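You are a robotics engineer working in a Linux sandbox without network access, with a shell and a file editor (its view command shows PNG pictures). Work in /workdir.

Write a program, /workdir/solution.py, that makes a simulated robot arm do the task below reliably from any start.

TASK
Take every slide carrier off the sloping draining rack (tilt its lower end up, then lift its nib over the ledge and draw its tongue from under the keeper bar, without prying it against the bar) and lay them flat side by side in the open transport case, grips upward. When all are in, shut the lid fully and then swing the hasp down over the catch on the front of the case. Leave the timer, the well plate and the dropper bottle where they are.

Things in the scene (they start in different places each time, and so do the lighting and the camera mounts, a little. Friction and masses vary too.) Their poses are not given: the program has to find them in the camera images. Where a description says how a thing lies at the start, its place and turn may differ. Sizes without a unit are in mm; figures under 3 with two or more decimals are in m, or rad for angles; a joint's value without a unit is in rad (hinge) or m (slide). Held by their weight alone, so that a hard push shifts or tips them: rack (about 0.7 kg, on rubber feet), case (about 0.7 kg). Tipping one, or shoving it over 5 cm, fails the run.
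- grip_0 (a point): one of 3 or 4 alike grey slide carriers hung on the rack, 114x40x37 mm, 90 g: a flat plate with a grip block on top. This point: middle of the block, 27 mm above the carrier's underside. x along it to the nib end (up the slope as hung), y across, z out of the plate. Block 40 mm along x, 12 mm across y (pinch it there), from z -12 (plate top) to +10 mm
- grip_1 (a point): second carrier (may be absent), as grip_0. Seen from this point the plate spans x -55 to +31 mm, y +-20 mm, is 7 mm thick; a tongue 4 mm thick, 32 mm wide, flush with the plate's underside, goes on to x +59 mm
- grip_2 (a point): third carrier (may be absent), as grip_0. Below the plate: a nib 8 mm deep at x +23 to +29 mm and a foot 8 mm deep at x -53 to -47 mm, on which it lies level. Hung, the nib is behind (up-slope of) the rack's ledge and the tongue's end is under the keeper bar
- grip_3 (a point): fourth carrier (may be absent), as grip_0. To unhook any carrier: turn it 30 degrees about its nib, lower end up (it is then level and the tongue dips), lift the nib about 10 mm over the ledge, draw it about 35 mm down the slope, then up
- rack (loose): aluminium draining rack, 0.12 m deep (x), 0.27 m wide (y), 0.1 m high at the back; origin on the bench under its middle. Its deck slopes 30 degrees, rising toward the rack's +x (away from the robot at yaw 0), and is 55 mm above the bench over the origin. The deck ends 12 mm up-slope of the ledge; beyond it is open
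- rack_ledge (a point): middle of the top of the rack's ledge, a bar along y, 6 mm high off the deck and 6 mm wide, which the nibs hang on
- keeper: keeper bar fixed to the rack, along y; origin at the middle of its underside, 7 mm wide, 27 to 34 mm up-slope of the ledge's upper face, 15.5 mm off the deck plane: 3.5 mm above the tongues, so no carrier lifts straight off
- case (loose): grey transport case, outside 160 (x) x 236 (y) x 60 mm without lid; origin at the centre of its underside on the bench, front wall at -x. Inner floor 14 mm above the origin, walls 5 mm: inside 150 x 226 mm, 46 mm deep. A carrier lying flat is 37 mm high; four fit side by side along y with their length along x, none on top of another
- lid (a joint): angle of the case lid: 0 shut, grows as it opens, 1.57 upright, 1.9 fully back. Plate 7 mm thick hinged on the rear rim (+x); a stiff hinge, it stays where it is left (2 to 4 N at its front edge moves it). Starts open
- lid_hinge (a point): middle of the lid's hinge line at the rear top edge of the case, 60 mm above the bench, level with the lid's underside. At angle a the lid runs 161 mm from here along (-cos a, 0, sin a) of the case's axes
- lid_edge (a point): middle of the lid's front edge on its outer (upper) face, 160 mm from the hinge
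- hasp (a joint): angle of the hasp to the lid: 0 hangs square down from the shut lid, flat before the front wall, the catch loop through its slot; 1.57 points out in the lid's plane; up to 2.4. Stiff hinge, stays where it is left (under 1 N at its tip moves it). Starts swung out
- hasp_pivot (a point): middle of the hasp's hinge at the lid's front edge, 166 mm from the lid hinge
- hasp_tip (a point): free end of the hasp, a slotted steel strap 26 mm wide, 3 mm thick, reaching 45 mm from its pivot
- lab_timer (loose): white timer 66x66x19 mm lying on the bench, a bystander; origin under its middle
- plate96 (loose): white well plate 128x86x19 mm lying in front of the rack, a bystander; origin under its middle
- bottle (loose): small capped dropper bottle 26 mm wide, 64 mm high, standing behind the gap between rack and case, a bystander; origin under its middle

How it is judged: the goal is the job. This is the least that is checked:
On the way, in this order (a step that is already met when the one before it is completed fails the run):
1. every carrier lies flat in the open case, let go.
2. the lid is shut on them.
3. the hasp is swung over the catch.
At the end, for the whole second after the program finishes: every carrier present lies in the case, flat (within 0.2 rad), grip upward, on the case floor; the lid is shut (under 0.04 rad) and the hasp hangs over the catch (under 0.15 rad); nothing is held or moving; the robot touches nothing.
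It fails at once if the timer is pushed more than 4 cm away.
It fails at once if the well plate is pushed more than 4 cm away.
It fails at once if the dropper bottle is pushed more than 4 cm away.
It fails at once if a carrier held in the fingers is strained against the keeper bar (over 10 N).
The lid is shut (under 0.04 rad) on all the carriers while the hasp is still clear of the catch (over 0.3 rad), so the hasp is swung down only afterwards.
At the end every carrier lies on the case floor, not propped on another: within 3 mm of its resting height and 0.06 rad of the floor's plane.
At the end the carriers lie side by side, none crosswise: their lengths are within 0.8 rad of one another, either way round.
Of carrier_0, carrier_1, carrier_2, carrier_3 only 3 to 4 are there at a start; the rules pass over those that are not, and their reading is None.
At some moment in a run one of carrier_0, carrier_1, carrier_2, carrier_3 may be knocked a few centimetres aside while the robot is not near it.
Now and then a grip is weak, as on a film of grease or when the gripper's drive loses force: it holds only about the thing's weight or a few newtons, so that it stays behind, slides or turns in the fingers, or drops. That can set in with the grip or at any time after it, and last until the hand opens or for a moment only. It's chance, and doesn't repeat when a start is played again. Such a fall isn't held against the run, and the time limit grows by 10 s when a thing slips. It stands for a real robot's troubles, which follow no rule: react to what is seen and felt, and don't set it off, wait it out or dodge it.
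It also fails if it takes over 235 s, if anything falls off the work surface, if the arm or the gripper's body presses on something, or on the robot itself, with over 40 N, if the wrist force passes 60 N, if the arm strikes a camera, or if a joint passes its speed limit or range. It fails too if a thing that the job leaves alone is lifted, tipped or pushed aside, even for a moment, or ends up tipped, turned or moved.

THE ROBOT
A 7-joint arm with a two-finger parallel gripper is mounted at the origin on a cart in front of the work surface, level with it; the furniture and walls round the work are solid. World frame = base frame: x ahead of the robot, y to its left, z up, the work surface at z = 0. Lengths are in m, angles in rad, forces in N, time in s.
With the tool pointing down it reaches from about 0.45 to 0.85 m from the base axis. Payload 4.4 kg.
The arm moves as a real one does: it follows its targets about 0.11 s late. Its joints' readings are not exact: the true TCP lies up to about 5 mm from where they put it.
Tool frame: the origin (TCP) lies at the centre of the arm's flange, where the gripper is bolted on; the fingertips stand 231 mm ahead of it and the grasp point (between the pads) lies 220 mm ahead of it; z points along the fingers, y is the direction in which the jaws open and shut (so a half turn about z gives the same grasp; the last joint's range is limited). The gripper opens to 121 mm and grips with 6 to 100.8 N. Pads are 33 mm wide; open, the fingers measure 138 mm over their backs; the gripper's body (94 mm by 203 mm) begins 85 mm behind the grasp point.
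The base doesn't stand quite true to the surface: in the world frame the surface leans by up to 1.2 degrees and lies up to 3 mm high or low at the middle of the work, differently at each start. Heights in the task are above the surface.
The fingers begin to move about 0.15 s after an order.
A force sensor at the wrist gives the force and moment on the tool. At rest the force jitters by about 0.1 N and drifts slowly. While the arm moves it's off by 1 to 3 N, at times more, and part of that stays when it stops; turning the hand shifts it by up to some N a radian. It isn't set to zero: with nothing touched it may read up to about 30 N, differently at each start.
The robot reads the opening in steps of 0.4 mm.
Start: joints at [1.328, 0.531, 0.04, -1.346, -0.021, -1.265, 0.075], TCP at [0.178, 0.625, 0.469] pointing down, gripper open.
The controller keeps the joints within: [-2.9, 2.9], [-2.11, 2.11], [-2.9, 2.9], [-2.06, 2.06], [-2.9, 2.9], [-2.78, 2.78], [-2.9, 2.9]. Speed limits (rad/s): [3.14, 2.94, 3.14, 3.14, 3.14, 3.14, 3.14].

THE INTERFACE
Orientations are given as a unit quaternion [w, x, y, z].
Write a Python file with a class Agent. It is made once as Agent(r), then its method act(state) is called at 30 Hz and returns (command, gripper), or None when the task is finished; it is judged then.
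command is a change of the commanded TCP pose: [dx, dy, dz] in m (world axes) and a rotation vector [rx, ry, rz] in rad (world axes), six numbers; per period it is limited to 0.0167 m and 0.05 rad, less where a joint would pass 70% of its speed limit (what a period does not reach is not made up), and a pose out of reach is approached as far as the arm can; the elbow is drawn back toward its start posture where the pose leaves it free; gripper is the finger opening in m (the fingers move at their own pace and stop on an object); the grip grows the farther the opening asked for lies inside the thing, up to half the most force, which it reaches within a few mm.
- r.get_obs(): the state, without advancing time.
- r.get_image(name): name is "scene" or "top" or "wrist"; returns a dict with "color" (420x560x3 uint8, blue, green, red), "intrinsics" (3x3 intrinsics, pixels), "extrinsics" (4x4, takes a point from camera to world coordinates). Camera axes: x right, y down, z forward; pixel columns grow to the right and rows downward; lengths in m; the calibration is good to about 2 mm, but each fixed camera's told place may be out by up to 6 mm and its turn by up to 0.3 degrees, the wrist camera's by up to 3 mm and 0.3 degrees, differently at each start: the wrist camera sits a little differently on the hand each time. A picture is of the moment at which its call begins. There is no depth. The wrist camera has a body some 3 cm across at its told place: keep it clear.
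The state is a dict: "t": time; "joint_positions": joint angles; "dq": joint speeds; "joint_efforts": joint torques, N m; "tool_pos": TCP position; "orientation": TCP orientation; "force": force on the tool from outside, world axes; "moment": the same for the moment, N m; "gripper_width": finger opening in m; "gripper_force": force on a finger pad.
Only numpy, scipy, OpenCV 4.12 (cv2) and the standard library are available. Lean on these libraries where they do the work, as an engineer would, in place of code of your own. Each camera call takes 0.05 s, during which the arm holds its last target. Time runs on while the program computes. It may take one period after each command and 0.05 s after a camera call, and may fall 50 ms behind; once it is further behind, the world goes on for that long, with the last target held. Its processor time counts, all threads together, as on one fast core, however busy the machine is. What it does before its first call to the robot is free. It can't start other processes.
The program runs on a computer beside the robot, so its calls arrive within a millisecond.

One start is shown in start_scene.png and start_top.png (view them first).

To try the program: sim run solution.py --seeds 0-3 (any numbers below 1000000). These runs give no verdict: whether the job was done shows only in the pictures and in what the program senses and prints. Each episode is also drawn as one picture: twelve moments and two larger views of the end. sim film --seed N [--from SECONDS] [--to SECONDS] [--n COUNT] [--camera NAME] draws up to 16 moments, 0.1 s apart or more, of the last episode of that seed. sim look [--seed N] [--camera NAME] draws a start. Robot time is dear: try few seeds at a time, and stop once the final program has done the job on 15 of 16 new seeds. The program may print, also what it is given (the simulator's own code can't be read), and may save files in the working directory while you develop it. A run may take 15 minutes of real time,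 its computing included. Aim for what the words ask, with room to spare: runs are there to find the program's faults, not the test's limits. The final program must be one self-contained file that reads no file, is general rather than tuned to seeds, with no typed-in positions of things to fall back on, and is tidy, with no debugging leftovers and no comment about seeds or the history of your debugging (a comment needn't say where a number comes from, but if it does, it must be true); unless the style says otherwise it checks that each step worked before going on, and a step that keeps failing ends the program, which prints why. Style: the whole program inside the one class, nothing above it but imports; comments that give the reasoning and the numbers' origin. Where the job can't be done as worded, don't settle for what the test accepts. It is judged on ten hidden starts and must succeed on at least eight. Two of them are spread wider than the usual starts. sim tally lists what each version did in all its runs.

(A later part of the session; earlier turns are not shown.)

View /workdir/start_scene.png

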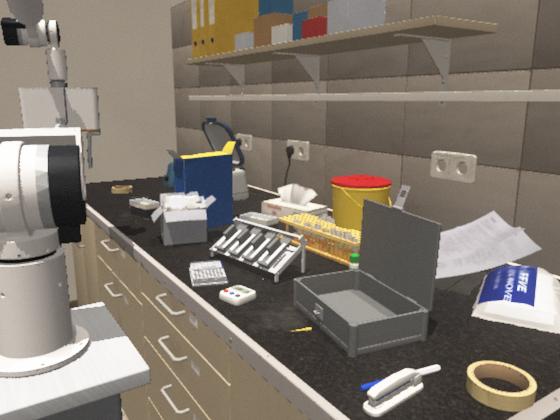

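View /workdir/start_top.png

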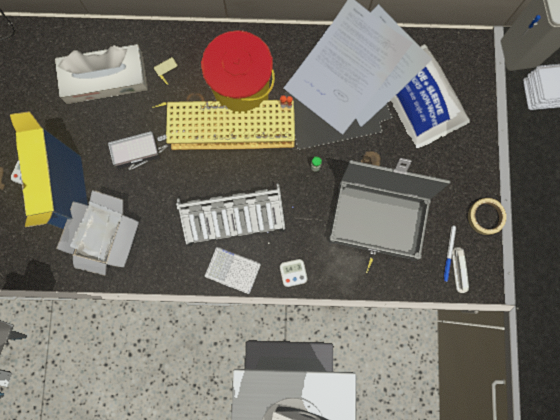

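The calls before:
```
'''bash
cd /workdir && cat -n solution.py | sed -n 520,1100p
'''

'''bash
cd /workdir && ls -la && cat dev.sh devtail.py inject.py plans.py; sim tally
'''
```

```text
   520	
   521	    def step(self, H):
   522	        """The command that takes the commanded hand pose to H."""
   523	        old, new = (T @ np.linalg.inv(self.tool_to_hand) for T in (self.target, H))
   524	        self.target = H
   525	        return np.r_[new[:3, 3] - old[:3, 3], Rotation.from_matrix(new[:3, :3] @ old[:3, :3].T).as_rotvec()]
   526	
   527	    def wait(self, seconds, done=lambda: False):
   528	        for _ in range(round(seconds * self.RATE)):
   529	            if done():
   530	                return
   531	            yield np.zeros(6)
   532	
   533	    def tare(self):
   534	        """The force sensor has an offset that shifts as the hand moves; call this when touching nothing."""
   535	        self.rest = self.state["force"].copy()
   536	
   537	    def follow(self, path, speed, limit=25):
   538	        """Moves through the poses; stops and returns True if the force passes the limit.
   539	
   540	        Stopping on something rigid was seen to add about 1 N per mm/s, hence the slow approaches.
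   541	        """
   542	        path = np.array([self.target] + list(path))
   543	        turns = Rotation.from_matrix(path[:, :3, :3])
   544	        points, wrists = path[:, :3, 3], path[:, :3, 3] + turns.apply(self.WRIST)
   545	        swing = np.maximum(np.linalg.norm(np.diff(wrists, axis=0), axis=1), 0.3 * (turns[1:] * turns[:-1].inv()).magnitude())
   546	        # Under 0.48 m the elbow is at its stop and has to swing aside, which takes fast joints.
   547	        span = np.linalg.norm(np.linspace(wrists[:-1], wrists[1:], 5) - self.SHOULDER, axis=2).min(0)
   548	        wrist_speed = np.where(span < 0.48, 0.14, max(speed, 0.14))
   549	        seconds = np.maximum(np.linalg.norm(np.diff(points, axis=0), axis=1) / speed, swing / wrist_speed)
   550	        knots = np.r_[0, np.cumsum(seconds + 1e-6)]
   551	        pace = np.convolve(np.ones(int(knots[-1] * self.RATE) + 1), np.hanning(9 + int(25 * speed))[1:-1])
   552	        times = np.minimum(np.cumsum(pace) / pace.sum(), 1) * knots[-1]
   553	        poses = np.tile(np.eye(4), (len(times), 1, 1))
   554	        poses[:, :3, :3] = Slerp(knots, turns)(times).as_matrix()
   555	        poses[:, :3, 3] = np.transpose([np.interp(times, knots, p) for p in points.T])
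   556	        least = np.linalg.norm(self.state["force"] - self.rest)
   557	        # The arm runs about three periods late: keep watching that long, and go back by as much.
   558	        for i, H in enumerate(list(poses) + [poses[-1]] * 3):
   559	            yield self.step(H)
   560	            self.check_hold()
   561	            load = np.linalg.norm(self.state["force"] - self.rest)
   562	            least = min(least, load)  # a move may start in contact
   563	            if load > max(limit, least + limit / 2):
   564	                for j in (i - 2, i - 4):
   565	                    yield self.step(poses[np.clip(j, 0, len(poses) - 1)])
   566	                return True
   567	        return False
   568	
   569	    def move(self, path, speed):
   570	        """A move through free space that ends at rest on its goal."""
   571	        for _ in range(3):
   572	            self.require(not (yield from self.follow(path, speed, 15)), "the hand ran into something")
   573	            yield from self.wait(0.6, lambda: np.abs(self.state["dq"]).max() < 0.015)
   574	            self.tare()
   575	            if self.distance(self.hand(), path[-1]) < 0.002 and self.angle(self.hand(), path[-1]) < 0.008:
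   576	                return
   577	            # The controller drops what the joints' speed does not allow; start again from here.
   578	            self.target, path, speed = self.hand(), path[-1:], min(speed, 0.08)
   579	        raise self.Setback("the arm cannot reach the pose")
   580	
   581	    def travel(self, goal, speed=0.3):
   582	        """Takes the shortest of a few routes that keeps clear of the lid and the rack."""
   583	        start = self.target
   584	        half = max(self.opening, self.state["gripper_width"]) / 2 / self.MM + 10
   585	        load = self.boxes(np.eye(4), [(-17, 17, -half, half, -11, 85)])
   586	        if self.held is not None:
   587	            load += self.boxes(self.held, [(-55, 59, -20, 20, -24, 10)])
   588	
   589	        def corner(H, x, y, z):
   590	            H = H.copy()
   591	            H[:3, 3] = self.apply(self.case, (x, y, z))
   592	            return H
   593	
   594	        def penalty(route):
   595	            poses = [a @ self.nudge(s * self.difference(a, b)) for a, b in zip([start] + route, route)
   596	                     for s in np.linspace(0, 1, 2 + int(self.distance(a, b) / 0.02))]
   597	            return self.trouble(poses, load) + sum(self.distance(a, b) for a, b in zip([start] + route, route))
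   598	
   599	        (x0, y0, z0), (x1, y1, z1) = self.apply(np.linalg.inv(self.case), [start[:3, 3], goal[:3, 3]])
   600	        z = max(z0, z1)
   601	        routes = [[], [corner(goal, x1, y0, z)], [corner(start, x0, y1, z)]]
   602	        routes += [[corner(start, x0, y0, h), corner(goal, x1, y1, h)] for h in (z, max(z, 0.18), max(z, 0.34))]
   603	        yield from self.move(min((route + [goal] for route in routes), key=penalty), speed)
   604	
   605	    def withdraw(self):
   606	        """Lets go and backs out along the fingers."""
   607	        self.held = None
   608	        if self.opening < self.READY:
   609	            self.opening = self.READY
   610	            yield from self.wait(0.5)
   611	        if self.target[2, 3] < 0.25:
   612	            yield from self.follow([self.target @ self.pose(z=0.06)], 0.12)
   613	        self.opening = self.WIDE
   614	
   615	    def viewpoint(self, spot, distance, lean=0.0):
   616	        """Hand pose that shows the spot in the clear part of the picture, above the fingers."""
   617	        options = [(abs(a - lean) + 10 * d, spot @ self.pose(pitch=a) @ self.pose(-0.06, 0, distance + d))
   618	                   for a in lean + np.arange(-0.1, 0.36, 0.05) for d in (0, 0.04, 0.08, 0.14)]
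   619	        return min(options, key=lambda o: o[0] + self.trouble([o[1]]))[1]
   620	
   621	    def strain(self, poses):
   622	        """Penalty for hand poses out of the arm's easy reach: 1 per cm, and 1 per 0.1 rad of shoulder.
   623	
   624	        With the upper arm near upright the first and third joints trade places and the elbow
   625	        swings right round, so the shoulder is to stay tipped forward.
   626	        """
   627	        arms = np.array([self.apply(H, self.WRIST) for H in poses]) - self.SHOULDER
   628	        span = np.linalg.norm(arms, axis=1)
   629	        upper, fore = self.ARM
   630	        shoulder = np.arccos(arms[:, 2] / span) - np.arccos(np.minimum((upper ** 2 + span ** 2 - fore ** 2) / (2 * upper * span), 1))
   631	        return 100 * max(0, self.REACH[0] - span.min(), span.max() - self.REACH[1]) + 10 * max(0, 0.22 - shoulder.min())
   632	
   633	    def trouble(self, poses, load=()):
   634	        """The strain, plus 2 per cm by which the hand comes too near bench, rack, case or lid.
   635	
   636	        `load` are further boxes, in the hand's frame, that must keep clear.
   637	        """
   638	        points = np.vstack([self.apply(self.rack, self.rack_points), self.apply(self.case, self.rim_points),
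   639	                            self.apply(self.lid_frame(self.lid), self.lid_points),
   640	                            self.apply(self.hasp_frame(self.hasp), self.hasp_points)])
   641	        poses = np.array(poses)
   642	        room = (poses[:, 2] @ self.hand_corners.T).min() - 0.03  # timer and well plate are 19 mm high
   643	        for inverse, low, high in self.hand_boxes + list(load):
   644	            to_box = inverse @ np.linalg.inv(poses)
   645	            local = points @ to_box[:, :3, :3].mT + to_box[:, None, :3, 3]
   646	            outside = np.maximum(low - local, local - high)
   647	            room = min(room, (np.linalg.norm(np.maximum(outside, 0), axis=2) + np.minimum(outside.max(2), 0)).min())
   648	        return self.strain(poses) + 200 * max(0, self.CLEARANCE - room)
   649	
   650	    # ------------------------------------------------------------------ finding things
   651	
   652	    def look(self, camera="wrist"):
   653	        self.state = self.r.get_obs()
   654	        image, hand = self.r.get_image(camera), self.hand()
   655	        eye, boxes = image["extrinsics"], []
   656	        if camera == "wrist":
   657	            eye = hand @ self.mount_fix @ np.linalg.inv(hand) @ eye
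   658	            # What the gripper hides, as outlined in wrist pictures: body, fingers, their slides.
   659	            y = self.state["gripper_width"] / 2 / self.MM
   660	            boxes = self.boxes(hand, [(-47, 19.5, -150, 150, 83, 160)] + [
   661	                (-x, x, *sorted((s * (y - 1), s * (y + thick))), low, 83)
   662	                for s in (1, -1) for x, thick, low in ((18, 10, -12), (17, 14, 30), (18, 55, 69))])
   663	        colour = image["color"].astype(np.float32)
   664	        # The camera squeezes its highlights, where a slide differs little from its lit carrier.
   665	        grey = (colour + np.maximum(colour - 190, 0) ** 2 / 40).mean(2)
   666	        return SimpleNamespace(colour=colour, grey=grey, eye=eye[:3, 3], hand=hand, boxes=boxes,
   667	                               P=image["intrinsics"] @ np.linalg.inv(eye)[:3])
   668	
   669	    def calibrate_camera(self):
   670	        """Finds where the wrist camera really sits from the outline of the blue finger pads."""
   671	        view = self.look()
   672	        view.grey, view.boxes = np.maximum(view.colour[..., 0] - view.colour[..., 2] + 40, 0), []
   673	        X, Y, _ = np.eye(3)
   674	        y = self.state["gripper_width"] / 2 / self.MM - 0.24
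   675	        # The blue part, measured in wrist pictures: 31 x 55 mm and 3 mm thick.
   676	        edges = self.edges(2.5, [((-12, y, -10), (12, y, -10), Y), ((15.5, y + 3.05, 42), (15.5, y + 3.05, -7), -X),
   677	                                 ((-15.5, y, 10), (-15.5, y, -8), X), ((0, y + 3.05, 45.4), (13, y + 3.05, 45.4), -Y)])
   678	        eye = self.pose(*self.apply(np.linalg.inv(view.hand), view.eye))
   679	        edges[:, :3] -= eye[:3, 3]  # so that the fit turns about the camera
   680	        seen = self.fit([view], edges, view.hand @ eye, [0.002] * 6, (8, 5, 3, 2))
   681	        self.require(self.support([view], edges, seen) > self.SURE, "the finger pads are not to be seen")
   682	        self.mount_fix = eye @ np.linalg.inv(seen) @ view.hand @ self.mount_fix
   683	
   684	    def spot(self, top, edges, outline, gap, full, own):
   685	        """Rough pose, from the top camera, of a thing that stands anywhere within the arm's reach."""
   686	        options = []
   687	        for T, score in self.peaks(self.reach_grid, self.contrast(top, outline, self.reach_grid, gap, full), 8, 0.03):
   688	            T = self.fit([top], edges, T, (0.01, 0.01, 1e-4, 1e-4, 1e-4, 0.05), (4, 3, 2), (), own)
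   689	            options.append((score + self.support([top], edges, T, (), own), T))
   690	        score, T = max(options, key=lambda o: o[0])
   691	        self.require(score > 1.25, "the top camera does not show both the rack and the case")
   692	        return T
   693	
   694	    def locate(self, view, edges, T, own, name, boxes=(), sigma=STANDING):
   695	        """Refines a pose that may be 2 cm out."""
   696	        poses = T @ self.near_grid
   697	        shown = edges[self.visible(view, self.apply(T, edges[:, :3]), list(boxes) + self.boxes(T, own))]
   698	        self.require(len(shown) > 0.2 * len(edges), "the %s is hidden" % name)
   699	        options = [self.fit([view], edges, guess, sigma, (4, 3, 2, 2), boxes, own) for guess in
   700	                   [T] + [p for p, _ in self.peaks(poses, self.contrast(view, shown, poses, 0.0025), 3, 0.004)]]
   701	        scores = [self.support([view], edges, T, boxes, own) for T in options]
   702	        self.require(max(scores) > 0.45, "the %s is not where it was expected" % name)
   703	        return options[np.argmax(scores)]
   704	
   705	    def lid_frame(self, angle):
   706	        return self.case @ self.pose(0.08, 0, 0.06, pitch=angle)
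   707	
   708	    def hasp_frame(self, angle):
   709	        return self.lid_frame(self.lid) @ self.pose(-0.166, 0, 0.0035, pitch=angle)
   710	
   711	    def measure_lid(self, view, angles, gap):
   712	        """The lid's front edge faces the light and shows as a pale band."""
   713	        edges = self.lid_edges[self.visible(view, self.apply(self.lid_frame(self.lid), self.lid_edges[:, :3]), [])]
   714	        self.require(len(edges) > 8, "the lid's edge is out of sight")
   715	        score = self.contrast(view, edges, self.lid_frame(angles), gap, 0.6)
   716	        self.require(score.max() > 0.2, "the lid's edge is not where it was expected")
   717	        self.lid = np.median(angles[(score > score.max() - 0.05) & (np.abs(angles - angles[score.argmax()]) < 0.03)])
   718	
   719	    def measure_hasp(self, view, gap):
   720	        """Returns how plainly, up to 1, the picture shows a hasp that is swung out."""
   721	        angles = np.arange(0.55, 2.41, 0.02)
   722	        score = self.contrast(view, self.hasp_edges, self.hasp_frame(angles), gap, 0.6)
   723	        # Seen end on it shows little, so doubt goes to the lower angle, which overhangs the open case.
   724	        self.hasp = angles[(score - 0.12 * angles).argmax()]
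   725	        return score.max()
   726	
   727	    def furniture(self):
   728	        """Boxes of the rack and the case that can hide a carrier."""
   729	        return (self.boxes(self.rack, self.rack_boxes) + self.boxes(self.case, self.case_boxes)
   730	                + self.boxes(self.lid_frame(self.lid), [(-161, 0, -118, 118, 0, 7)]))
   731	
   732	    def find_carriers(self, views, poses, on, known=()):
   733	        """Carriers among the poses, told by their two pale slides."""
   734	        found, middle = [], self.slides_middle
   735	        score = self.contrast(views[0], self.slide_outline, poses, 0.0045)
   736	        for T, contrast in self.peaks(poses @ middle, score, 14 if on == "loose" else 9, 0.012):
   737	            if contrast < 0.25 or any(self.distance(T, c.T @ middle) < 0.015 for c in known):
   738	                continue
   739	            sigma = self.ANYHOW if on == "loose" else self.RESTING
   740	            if on == "loose":  # the views must agree on its distance and tilt
   741	                ray = (views[0].eye - T[:3, 3]) / (views[0].eye[2] - T[2, 3])
   742	                tries = (self.pose(*np.outer(ray, np.arange(-0.02, 0.075, 0.005)))[:, None] @ T @ self.tilt_grid).reshape(-1, 4, 4)
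   743	                T = tries[sum(self.contrast(v, self.slide_edges[::2], tries @ np.linalg.inv(middle), 0.002)
   744	                              for v in views).argmax()]
< truncated lines 226-248 >
... c.score)
   768	
   769	    # ------------------------------------------------------------------ fitting edges to pictures
   770	
   771	    @staticmethod
   772	    def project(view, points):
   773	        h = points @ view.P[:, :3].T + view.P[:, 3]
   774	        return h[:, :2] / h[:, 2:]
   775	
   776	    def visible(self, view, points, boxes):
   777	        pixels = self.project(view, points)
   778	        ok = ((pixels > 3) & (pixels < np.array(view.grey.shape[::-1]) - 4)).all(1)
   779	        for inverse, low, high in view.boxes + boxes:
   780	            eye = self.apply(inverse, view.eye)
   781	            rays = self.apply(inverse, points) - eye + 1e-12
   782	            a, b = (low - eye) / rays, (high - eye) / rays
   783	            enter, leave = np.minimum(a, b).max(1), np.maximum(a, b).min(1)
   784	            ok &= ~((enter < leave) & (enter < 1) & (leave > 0))
   785	        return ok
   786	
   787	    @staticmethod
   788	    def sample(image, u, v):
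   789	        return cv2.remap(image, u.astype(np.float32), v.astype(np.float32), cv2.INTER_LINEAR, borderMode=cv2.BORDER_REPLICATE)
   790	
   791	    def contrast(self, view, edges, poses, gap, full=0.3):
   792	        """Score up to 1 for each pose: the step in log brightness, which shade leaves unchanged,
   793	        between points a gap either side of the edges.  A step of `full` earns full marks."""
   794	        level = np.log(view.grey + 10)
   795	        points = np.vstack([edges[:, :3] + s * gap * edges[:, 6:9] for s in (1, -1)])
   796	        points = np.c_[points, np.ones(len(points))].T.astype(np.float32)
   797	        scores = []
   798	        for chunk in np.array_split(poses, len(poses) // 2000 + 1):
   799	            h = ((view.P @ chunk).astype(np.float32).reshape(-1, 4) @ points).reshape(len(chunk), 3, -1)
   800	            bright, dark = np.split(self.sample(level, h[:, 0] / h[:, 2], h[:, 1] / h[:, 2]), 2, axis=1)
   801	            rise = np.clip((bright - dark) / full, -1, 1)
   802	            scores.append(np.where(edges[:, 9] > 0, rise, np.abs(rise)).mean(1))
   803	        return np.concatenate(scores)
   804	
   805	    @staticmethod
   806	    def peaks(poses, score, count, apart):
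   807	        score, places, best = score.copy(), poses[:, :2, 3].copy(), []
   808	        for _ in range(count):
   809	            i = score.argmax()
   810	            best.append((poses[i], score[i]))
   811	            score[((places - places[i]) ** 2).sum(1) < apart ** 2] = -1
   812	        return best
   813	
   814	    def match(self, view, edges, T, reach, boxes):
   815	        """For each edge point the nearest clear step in the picture, within reach pixels across it."""
   816	        points = self.apply(T, edges[:, :3])
   817	        pixels = self.project(view, points)
   818	        along, across = (self.project(view, points + self.MM * edges[:, i:i + 3] @ T[:3, :3].T) - pixels for i in (3, 6))
   819	        along /= np.linalg.norm(along, axis=1, keepdims=True)
   820	        normal = along[:, ::-1] * (-1, 1)
   821	        normal *= np.sign((across * normal).sum(1, keepdims=True))
   822	        offsets = np.arange(-reach - 1, reach + 1.01, 0.25)
   823	        lines = pixels[:, None] + offsets[:, None] * normal[:, None]
   824	        grey = sum(self.sample(view.grey, *np.moveaxis(lines + k * along[:, None], 2, 0)) for k in (-1, 0, 1)) / 3
   825	        rise, mean = grey[:, 6:] - grey[:, :-6], (grey[:, 7:-1] + grey[:, 1:-7]) / 2
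   826	        rise = np.where(edges[:, 9:] > 0, rise, np.abs(rise))
   827	        before, peak, after = rise[:, :-2], rise[:, 1:-1], rise[:, 2:]
   828	        strength = np.where((peak >= before) & (peak > after), peak / (mean + 20), 0)
   829	        offsets = offsets[4:-4] + np.clip((before - after) / np.minimum(before - 2 * peak + after, -1e-6), -1, 1) / 8
   830	        best = np.arange(len(edges)), (np.minimum(strength, 0.3) * np.exp(-0.5 * (offsets / reach) ** 2)).argmax(1)
   831	        seen = self.visible(view, points, boxes)
   832	        hit = seen & (strength[best] > 0.06)  # weaker steps are noise or the bench's grain
   833	        return SimpleNamespace(seen=seen.sum(), points=edges[hit, :3], normal=normal[hit], offset=offsets[best][hit],
   834	                               pixels=(pixels + offsets[best][:, None] * normal)[hit])
   835	
   836	    def fit(self, views, edges, guess, sigma, reaches, boxes=(), own=()):
   837	        """Least-squares pose; `boxes` hide edges, and so do the thing's `own` boxes."""
   838	        x = np.zeros(6)
   839	        for reach in reaches:
   840	            T = guess @ self.nudge(x * sigma)
   841	            matches = [self.match(v, edges, T, reach, list(boxes) + self.boxes(T, own)) for v in views]
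   842	
   843	            def residuals(x):
   844	                T = guess @ self.nudge(x * sigma)
   845	                return np.concatenate([((self.project(v, self.apply(T, m.points)) - m.pixels) * m.normal).sum(1)
   846	                                       for v, m in zip(views, matches)] + [x * reach / 2])
   847	
   848	            def loss(z):  # soft L1 for the edge points, as some are mismatched; plain for the guess
   849	                rho = np.array([2 * (np.sqrt(1 + z) - 1), (1 + z) ** -0.5, -0.5 * (1 + z) ** -1.5])
   850	                rho[:, -6:] = z[-6:], np.ones(6), np.zeros(6)
   851	                return rho
   852	
   853	            x = least_squares(residuals, x, loss=loss, f_scale=reach / 5, max_nfev=6).x
   854	        return guess @ self.nudge(x * sigma)
   855	
   856	    def support(self, views, edges, T, boxes=(), own=(), tolerance=0.9):
   857	        """Share of the visible edge points that the pictures show within tolerance pixels."""
   858	        matches = [self.match(v, edges, T, max(2, tolerance), list(boxes) + self.boxes(T, own)) for v in views]
   859	        hits = sum((np.abs(m.offset) < tolerance).sum() for m in matches)
   860	        return hits / max(sum(m.seen for m in matches), 0.2 * len(edges))
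   861	
   862	    # ------------------------------------------------------------------ shapes
   863	
   864	    def build_models(self):
   865	        """Sizes are the task's; those it does not give were measured in wrist pictures."""
   866	        X, Y, Z = np.eye(3)
   867	        self.tool_to_hand = self.pose(z=0.22, roll=np.pi)
   868	        # Gripper body, the arm's wrist above it (taken as 100 mm thick), and the wrist camera.
   869	        hand = [(-47, 47, -102, 102, 85, 205), (-50, 50, -50, 50, 205, 400), (61, 91, -9, 21, 184, 214)]
   870	        self.hand_boxes = self.boxes(np.eye(4), hand)
   871	        self.hand_corners = np.array([(*corner, 1) for _, low, high in self.hand_boxes
   872	                                      for corner in itertools.product(*zip(low, high))])
   873	
   874	        # Carrier, from its grip point.  The slides were measured: 72 x 10 mm, 8 mm off the middle.
   875	        inner, outer = ((-47, 8, -11.4), (23, 8, -11.4), Y), ((-47, 17.9, -11.4), (23, 17.9, -11.4), -Y)
   876	        ends = [((-48, 9, -11.4), (-48, 17, -11.4), X), ((24, 9, -11.4), (24, 17, -11.4), -X)]
   877	        self.slide_edges = self.edges(3, [inner, outer] + ends)
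   878	        self.slide_ends = self.edges(2, ends)
   879	        self.slide_outline = np.vstack([self.edges(12, [inner]), self.edges(4, ends)])
   880	        self.slides_middle = self.pose(-0.012, 0, -0.0114)
   881	        tongue = [((33, 16, -15.3), (57, 16, -15.3), Y), ((59, 0, -15.3), (59, 15, -15.3), X)]
   882	        block = [((-18, 6, 10.1), (18, 6, 10.1), Y)] + [((x, 0, 10.1), (x, 5, 10.1), X) for x in (-20, 20)]
   883	        self.body_edges = self.edges(3, tongue + block, signed=False)
   884	        self.carrier_edges = np.vstack([self.slide_edges, self.edges(3, tongue, signed=False)])
   885	        self.carrier_boxes = [(-20, 20, -6.5, 6.5, -11, 10), (-54, 30, -19.5, 19.5, -19, -13), (30, 58, -15, 15, -19, -16.5)]
   886	
   887	        # Rack, from the bench under the ledge's upper face; its edges are given in the deck's frame.
   888	        # Measured: the deck's height there, its lower end and sides, and its dark slots.
   889	        self.deck = self.pose(z=0.067, pitch=-self.SLOPE)
   890	        outline = [((34, 0, 20), (34, 125, 20), -X), ((-80, 0, 0), (-80, 125, 0), X), ((-76, 132, 2.5), (5, 132, 2.5), -Y)]
   891	        details = [((27, 0, 20), (27, 125, 20), X), ((12.4, 0, 0), (12.4, 120, 0), -X), ((24, 132, 20.5), (36, 132, 20.5), -Y)]
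   892	        slots = [((-65, y + 3 * s, 0), (-21, y + 3 * s, 0), s * Y) for y in range(22, 111, 22) for s in (1, -1)]
   893	        self.rack_outline = self.edges(12, outline, self.deck)
   894	        self.rack_edges = np.vstack([self.edges(6, outline + details, self.deck), self.edges(20, slots, self.deck)])
   895	        self.rack_boxes = [(16, 20, -132, 132, 95.5, 98)]  # the core of the keeper bar
   896	        self.rack_points = self.grid(x=[0.02], y=np.linspace(-0.135, 0.135, 15), z=[0.105])[:, :3, 3]
   897	
   898	        # Case: rim and floor are lighter than the walls.  The round corner posts are left out.
   899	        outline = [((-79.7, 0, 59.5), (-79.7, 102, 59.5), X), ((-64, 117.6, 59.5), (64, 117.6, 59.5), -Y),
   900	                   ((75, 0, 14), (75, 100, 14), -X)]
   901	        details = [((-75.3, 0, 59.5), (-75.3, 102, 59.5), -X), ((-64, 113.2, 59.5), (64, 113.2, 59.5), Y),
   902	                   ((75, 0, 59.5), (75, 102, 59.5), X), ((-75, 0, 14), (-75, 100, 14), X), ((-62, 113, 14), (62, 113, 14), -Y)]
   903	        self.case_outline, self.case_edges = self.edges(16, outline), self.edges(8, outline + details)
   904	        self.case_boxes = [(-79, -76, -118, 118, 0, 58), (76, 79, -118, 118, 0, 58),
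   905	                           (-80, 80, 114, 117, 0, 58), (-80, 80, -117, -114, 0, 58)]
   906	        self.rim_points = self.edges(15, [((x, 0, 60), (x, 118, 60), X) for x in (-78, 78)] + [((-78, 116, 60), (78, 116, 60), X)])[:, :3]
   907	        self.shut_edges = self.edges(8, [((-81.2, 20, 66.5), (-81.2, 110, 66.5), X), ((-72, 118.8, 66.5), (72, 118.8, 66.5), -Y),
   908	                                         ((81, 0, 66.5), (81, 110, 66.5), -X)])
   909	
   910	        # Lid from its hinge and hasp from its pivot, each at angle 0.  The hasp's slot was measured.
   911	        self.lid_edges = self.edges(8, [((-161, 18, 0), (-161, 116, 0), Z), ((-161, 18, 7), (-161, 116, 7), -Z)])
   912	        self.lid_points = self.grid(x=np.linspace(-0.161, 0, 7), y=np.linspace(-0.118, 0.118, 13), z=[0, 0.007])[:, :3, 3]
   913	        self.hasp_edges = self.edges(3, [((0, 13, -6), (0, 13, -44), Y), ((0, 0, -45), (0, 12, -45), Z),
   914	                                         ((0, 7, -21), (0, 7, -33), Y)], signed=False)
   915	        self.hasp_points = self.grid(y=[-0.014, 0, 0.014], z=np.linspace(-0.045, 0, 4))[:, :3, 3]
   916	
   917	        # Poses to search through.
   918	        self.reach_grid = self.grid(x=np.arange(0.36, 0.8, 0.01), y=np.arange(-0.5, 0.5, 0.01), yaw=np.arange(-0.7, 0.71, 0.1))
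   919	        near = np.arange(-0.021, 0.0211, 0.003)
   920	        self.near_grid = self.grid(x=near, y=near, yaw=[-0.025, 0, 0.025])
   921	        self.ledge_grid = (self.deck @ self.grid(y=np.arange(-0.115, 0.115, 0.002), yaw=np.arange(-0.2, 0.21, 0.05))
   922	                           @ self.pose(-0.023, 0, 0.027))
   923	        half_turn, by_slides = np.linspace(-np.pi / 2, np.pi / 2, 36, endpoint=False), self.pose(0.012)
   924	        self.case_grid = self.grid(x=np.arange(-0.054, 0.055, 0.003), y=np.arange(-0.096, 0.097, 0.003), z=[0.041], yaw=half_turn) @ by_slides
   925	        self.bench_grid = self.grid(x=np.arange(-0.12, 0.121, 0.004), y=np.arange(-0.18, 0.181, 0.004), z=[0.01], yaw=half_turn) @ by_slides
   926	        tilts = np.arange(-0.75, 0.76, 0.15)
   927	        self.tilt_grid = self.grid(x=[-0.004, 0, 0.004], y=[-0.002, 0, 0.002], roll=tilts, pitch=tilts)
   928	        self.slip_grid = self.grid(x=np.arange(-0.014, 0.015, 0.001), z=np.arange(-0.014, 0.005, 0.002), pitch=np.arange(-0.6, 0.61, 0.05))
   929	
   930	    def edges(self, spacing, rows, frame=np.eye(4), signed=True):
   931	        """Points along edges (start, end, way to the lighter side) and their mirror images in y.
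   932	
   933	        Columns: position, direction, way to the lighter side, whether that side is certain.
   934	        """
   935	        out = []
   936	        for start, end, side in rows:
   937	            run = np.subtract(end, start)
   938	            count = max(2, round(np.linalg.norm(run) / spacing))
   939	            points = (start + np.outer((np.arange(count) + 0.5) / count, run)) * self.MM
   940	            rest = np.r_[frame[:3, :3] @ run / np.linalg.norm(run), frame[:3, :3] @ side, signed]
   941	            out.append(np.c_[self.apply(frame, points), np.tile(rest, (count, 1))])
   942	        half = np.vstack(out)
   943	        return np.vstack([half, half * ([1, -1, 1] * 3 + [1])])
   944	
   945	    def boxes(self, T, rows):
   946	        """Boxes given as (x from, x to, y from, y to, z from, z to) in the frame T."""
   947	        inverse = np.linalg.inv(T)
   948	        return [(inverse, np.array(row[::2]) * self.MM, np.array(row[1::2]) * self.MM) for row in rows]
   949	
   950	    # ------------------------------------------------------------------ poses
   951	
   952	    @staticmethod
   953	    def pose(x=0.0, y=0.0, z=0.0, roll=0.0, pitch=0.0, yaw=0.0):
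   954	        """One pose, or a stack of them if any argument is an array."""
   955	        values = np.column_stack([v.ravel() for v in np.broadcast_arrays(x, y, z, roll, pitch, yaw)])
   956	        T = np.tile(np.eye(4), (len(values), 1, 1))
   957	        T[:, :3, :3] = Rotation.from_euler("xyz", values[:, 3:]).as_matrix()
   958	        T[:, :3, 3] = values[:, :3]
   959	        return T[0] if len(T) == 1 else T
   960	
   961	    def grid(self, **axes):
   962	        return self.pose(**dict(zip(axes, np.meshgrid(*axes.values()))))
   963	
   964	    @staticmethod
   965	    def nudge(change):
   966	        T = np.eye(4)
   967	        T[:3, :3], T[:3, 3] = cv2.Rodrigues(change[3:])[0], change[:3]
   968	        return T
   969	
   970	    @staticmethod
   971	    def difference(A, B):
   972	        T = np.linalg.inv(A) @ B
   973	        return np.r_[T[:3, 3], Rotation.from_matrix(T[:3, :3]).as_rotvec()]
   974	
   975	    @staticmethod
   976	    def apply(T, points):
   977	        return np.asarray(points) @ T[:3, :3].T + T[:3, 3]
   978	
   979	    @staticmethod
   980	    def distance(A, B):
   981	        return np.linalg.norm(A[:3, 3] - B[:3, 3])
   982	
   983	    def angle(self, A, B):
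   984	        return np.linalg.norm(self.difference(A, B)[3:])
   985	
   986	    @staticmethod
   987	    def yaw(T):
   988	        return np.arctan2(T[1, 0], T[0, 0])
```

```text
total 5644
drwxr-xr-x  4 agent agent    4096 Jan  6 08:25 .
drwxr-xr-x 23 root  root     4096 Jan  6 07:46 ..
drwxr-xr-x  2 agent agent    4096 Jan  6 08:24 d
-rw-r--r--  1 agent agent   60777 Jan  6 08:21 dev.py
-rwxr-xr-x  1 agent agent     148 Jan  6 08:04 dev.sh
-rw-r--r--  1 agent agent    3106 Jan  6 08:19 devtail.py
-rw-r--r--  1 agent agent     387 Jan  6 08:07 ed.py
-rw-r--r--  1 agent agent    1012 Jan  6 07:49 fitk.py
-rw-r--r--  1 agent agent    1598 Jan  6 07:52 fitpad.py
-rw-r--r--  1 agent agent    1802 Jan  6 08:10 ik.py
-rw-r--r--  1 agent agent    1571 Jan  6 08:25 inject.py
-rw-r--r--  1 agent agent    3248 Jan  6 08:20 kin.py
-rw-r--r--  1 agent agent 2969022 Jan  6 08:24 m.png
-rw-r--r--  1 agent agent 1760443 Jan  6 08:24 m2.png
-rw-r--r--  1 agent agent    1929 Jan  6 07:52 meas.py
-rw-r--r--  1 agent agent     756 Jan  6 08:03 off.py
drwxr-xr-x  2 agent agent    4096 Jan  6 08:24 pics
-rw-r--r--  1 agent agent     127 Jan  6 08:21 plans.py
-rw-r--r--  1 agent agent     572 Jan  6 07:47 probe0.py
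-rw-r--r--  1 agent agent    2332 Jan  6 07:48 probe1.py
-rw-r--r--  1 agent agent    1929 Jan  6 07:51 probe2.py
-rw-r--r--  1 agent agent    2209 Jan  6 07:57 probe3.py
-rw-r--r--  1 agent agent    1325 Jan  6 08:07 replay.py
-rw-r--r--  1 agent agent    1672 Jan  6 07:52 scratch.py
-rw-r--r--  1 agent agent     506 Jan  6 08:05 sheet.py
-rw-r--r--  1 agent agent   56894 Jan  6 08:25 solution.py
-rw-r--r--  1 agent agent  381503 Jan  1  1970 start_scene.png
-rw-r--r--  1 agent agent  390594 Jan  1  1970 start_top.png
-rw-r--r--  1 agent agent    1947 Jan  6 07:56 t1.py
-rw-r--r--  1 agent agent     840 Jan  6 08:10 t10.py
-rw-r--r--  1 agent agent     499 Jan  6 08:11 t11.py
-rw-r--r--  1 agent agent    1375 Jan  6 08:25 t12.py
-rw-r--r--  1 agent agent    3511 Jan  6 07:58 t2.py
-rw-r--r--  1 agent agent     581 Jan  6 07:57 t3.py
-rw-r--r--  1 agent agent    2945 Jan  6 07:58 t4.py
-rw-r--r--  1 agent agent    3298 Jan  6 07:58 t5.py
-rw-r--r--  1 agent agent     476 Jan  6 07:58 t6.py
-rw-r--r--  1 agent agent    1324 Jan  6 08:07 t7.py
-rw-r--r--  1 agent agent    1029 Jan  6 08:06 t8.py
-rw-r--r--  1 agent agent    1062 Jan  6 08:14 t9.py
-rw-r--r--  1 agent agent    9917 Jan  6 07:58 vis.py
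#!/bin/bash
# usage: dev.sh seeds verbosity [extra]
(cat solution.py; echo "VERBOSE=${2:-1}"; cat devtail.py $3) > dev.py
sim run dev.py --seeds $1

import pickle, traceback
np.set_printoptions(precision=3,suppress=True,linewidth=190)
Base=Agent
def pe(T): return np.r_[T[:3,3]*1e3,Rotation.from_matrix(T[:3,:3]).as_euler('xyz')].round(3)
class Agent(Base):
    def __init__(s,r):
        s.log=[];s.ims=[];s.depth=0
        class Rec:
            def get_obs(_): s._o=r.get_obs();return s._o
            def get_image(_,n):
                im=r.get_image(n)
                import sys
                f=sys._getframe(2)
                s.ims.append((n,im,s._o,f.f_code.co_name,{k:getattr(s,k,None) for k in ('rack','case','lid','hasp','held','mount_fix')}));return im
        super().__init__(Rec())
    def act(s,st):
        s.log.append((dict(st),getattr(s,'target',None),s.opening))
        try: c=super().act(st)
        except Exception: traceback.print_exc();print(traceback.format_exc());c=None
        if c is None:
            s.r.get_image('scene');s.r.get_image('top')
            name='d/r_%d.pkl'%int(abs(s.ims[1][1]['extrinsics'][0,3])*1e6);print(name,'t=%.1f'%st['t'])
            pickle.dump((s.log,s.ims),open(name,'wb'))
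        return c
    def say(s,*a):
        if VERBOSE: print('%.1f'%s.state['t'],*a)
    def follow(s,path,speed,limit=25):
        import sys
        who=sys._getframe(1).f_code.co_name;i=len(s.log);f0=s.state['force'].copy()
        r=yield from super().follow(path,speed,limit)
        F=np.array([l[0]['force']-f0 for l in s.log[i:]]);k=np.linalg.norm(F,axis=1).argmax()
        if (who!='move' and VERBOSE>1) or (r and limit>2.6 and who not in('shut_lid','close_hasp')) or who in('tip_lid',): s.say('  follow',who,'lim',limit,'STOP' if r else '','peak',F[k].round(1),'left %.1f'%(s.distance(s.hand(),path[-1])*1e3),'grip %.1f %.1f'%(s.state['gripper_width']*1e3,s.state['gripper_force']))
        return r
    def survey(s):
        yield from super().survey();s.say('rack',pe(s.rack),'case',pe(s.case),'lid %.2f hasp %.2f'%(s.lid,s.hasp))
    def find_carriers(s,views,poses,on,known=()):
        r=super().find_carriers(views,poses,on,known)
        F=np.linalg.inv(s.case if on=='case' else s.rack@s.deck if on=='rack' else np.eye(4))
        s.say('found',on,' | '.join('%s %.2f %.2f'%((pe(F@c.T)[[0,1,5]] if on!='loose' else pe(c.T)),c.slides,c.score) for c in r));return r
    def remeasure(s,c,v):
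        T=super().remeasure(c,v)
        if VERBOSE>1: s.say('remeasure',pe(np.linalg.inv(c.T)@T))
        return T
    def seen_in_hand(s,v):
        h=s.held;r=super().seen_in_hand(v)
        if VERBOSE>1 or s.distance(h,r)>.002 or s.angle(h,r)>.06: s.say('inhand',pe(h),pe(np.linalg.inv(h)@r),'sup %.2f'%s.support([v],s.carrier_edges,v.hand@r,(),s.carrier_boxes,1.5))
        return r
    def lay(s,path):
        s.say('lay',pe(np.linalg.inv(s.case)@path[-1]),'trouble %.2f'%s.trouble(path),'held',pe(s.held))
        return (yield from super().lay(path))
    def measure_hasp(s,v,*a):
        r=super().measure_hasp(v,*a);s.say('hasp %.2f shows %.2f'%(s.hasp,r),'case',pe(s.case));return r
    def measure_lid(s,v,*a):
        l=s.lid;super().measure_lid(v,*a);s.say('lid %.3f -> %.3f'%(l,s.lid))

Dev=Agent
class Agent(Dev):
    PLAN=PLANS
    def __init__(s,r):
        super().__init__(r);s.n=0;s.was=False;s.open_for=0;s.todo=None
    def act(s,st):
        c=super().act(st)
        if c is None: return c
        if s.todo is None and hasattr(s,'rack'): s.todo=list(s.PLAN[KEY.get(int(abs(s.ims[1][1]['extrinsics'][0,3])*1e6),int(s.case[0,3]*1e4)%len(s.PLAN))]);print('PLAN',s.todo)
        held=s.held is not None
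        if held and not s.was: s.n+=1;s.H0=s.hand()
        s.was=held
        if held and s.todo and s.todo[0] not in('block','blind') and s.n%2==1 and s.open_for==0:
            H=s.hand();k=s.todo[0];y=(np.linalg.inv(s.case)@H)[1,3];d=(np.linalg.inv(s.rack)@H-np.linalg.inv(s.rack)@s.H0)[:3,3]
            go={'turn':d[2]>.008,'draw':d[0]<0 and d[2]>.02,'lift':H[2,3]>.135,'railside':(np.linalg.inv(s.rack)@H)[1,3]<-.135,'gap':y<.175,'wall':y<.125,'wall2':y<.11,'slot':abs(y-s.free_slots(s.packed)[0])<.003}[k]
            if go: s.open_for=12;s.todo.pop(0);s.say('INJECT',k,pe(H))
        if s.open_for>0:
            s.open_for-=1
            if s.open_for==0: s.open_for=-30
            return c[0],0.018
        if s.open_for<0: s.open_for+=1
        return c

    def lay(s,path):
        if s.todo==['block'] and len(s.packed)==2:
            s.todo=['blind'];path=[s.case@s.pose(y=.026)@np.linalg.inv(s.case)@H for H in path];s.say('INJECT misplace')
        return (yield from super().lay(path))
    def look_in_case(s):
        if s.todo==['blind']:
            s.todo=[];return True
        return (yield from super().look_in_case())
PLANS=[['draw','gap','slot'],['turn','wall','draw'],['block'],['wall','slot','gap']];KEY={332495:0,361054:1,374733:2,327326:3}
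version 1, probe0.py: 1 runs, on seeds 1; peak wrist force 0 N, highest fall 0 mm, largest shift of a thing to be left alone 0 mm
version 2, probe1.py: 1 runs, on seeds 1; peak wrist force 3 N, highest fall 0 mm, largest shift of a thing to be left alone 0 mm
version 3, probe2.py: 8 runs, on seeds 0-7; peak wrist force 4 N, highest fall 0 mm, largest shift of a thing to be left alone 0 mm
version 4, probe3.py: 1 runs, on seeds 1; peak wrist force 2 N, highest fall 0 mm, largest shift of a thing to be left alone 0 mm
version 5, dev.py: 1 runs, on seeds 1; peak wrist force 13 N, highest fall 0 mm, largest shift of a thing to be left alone 0 mm
version 6, dev.py: 4 runs, on seeds 0,2-3,7; peak wrist force 16 N, highest fall 0 mm, largest shift of a thing to be left alone 0 mm
version 7, dev.py: 4 runs, on seeds 0,7-9; peak wrist force 18 N, highest fall 0 mm, largest shift of a thing to be left alone 0 mm
version 8, dev.py: 4 runs, on seeds 1,4-6; peak wrist force 42 N, highest fall 87 mm, largest shift of a thing to be left alone 16 mm
version 9, dev.py: 4 runs, on seeds 3-6; peak wrist force 23 N, highest fall 49 mm, largest shift of a thing to be left alone 12 mm
The program as it stands hasn't run.
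```

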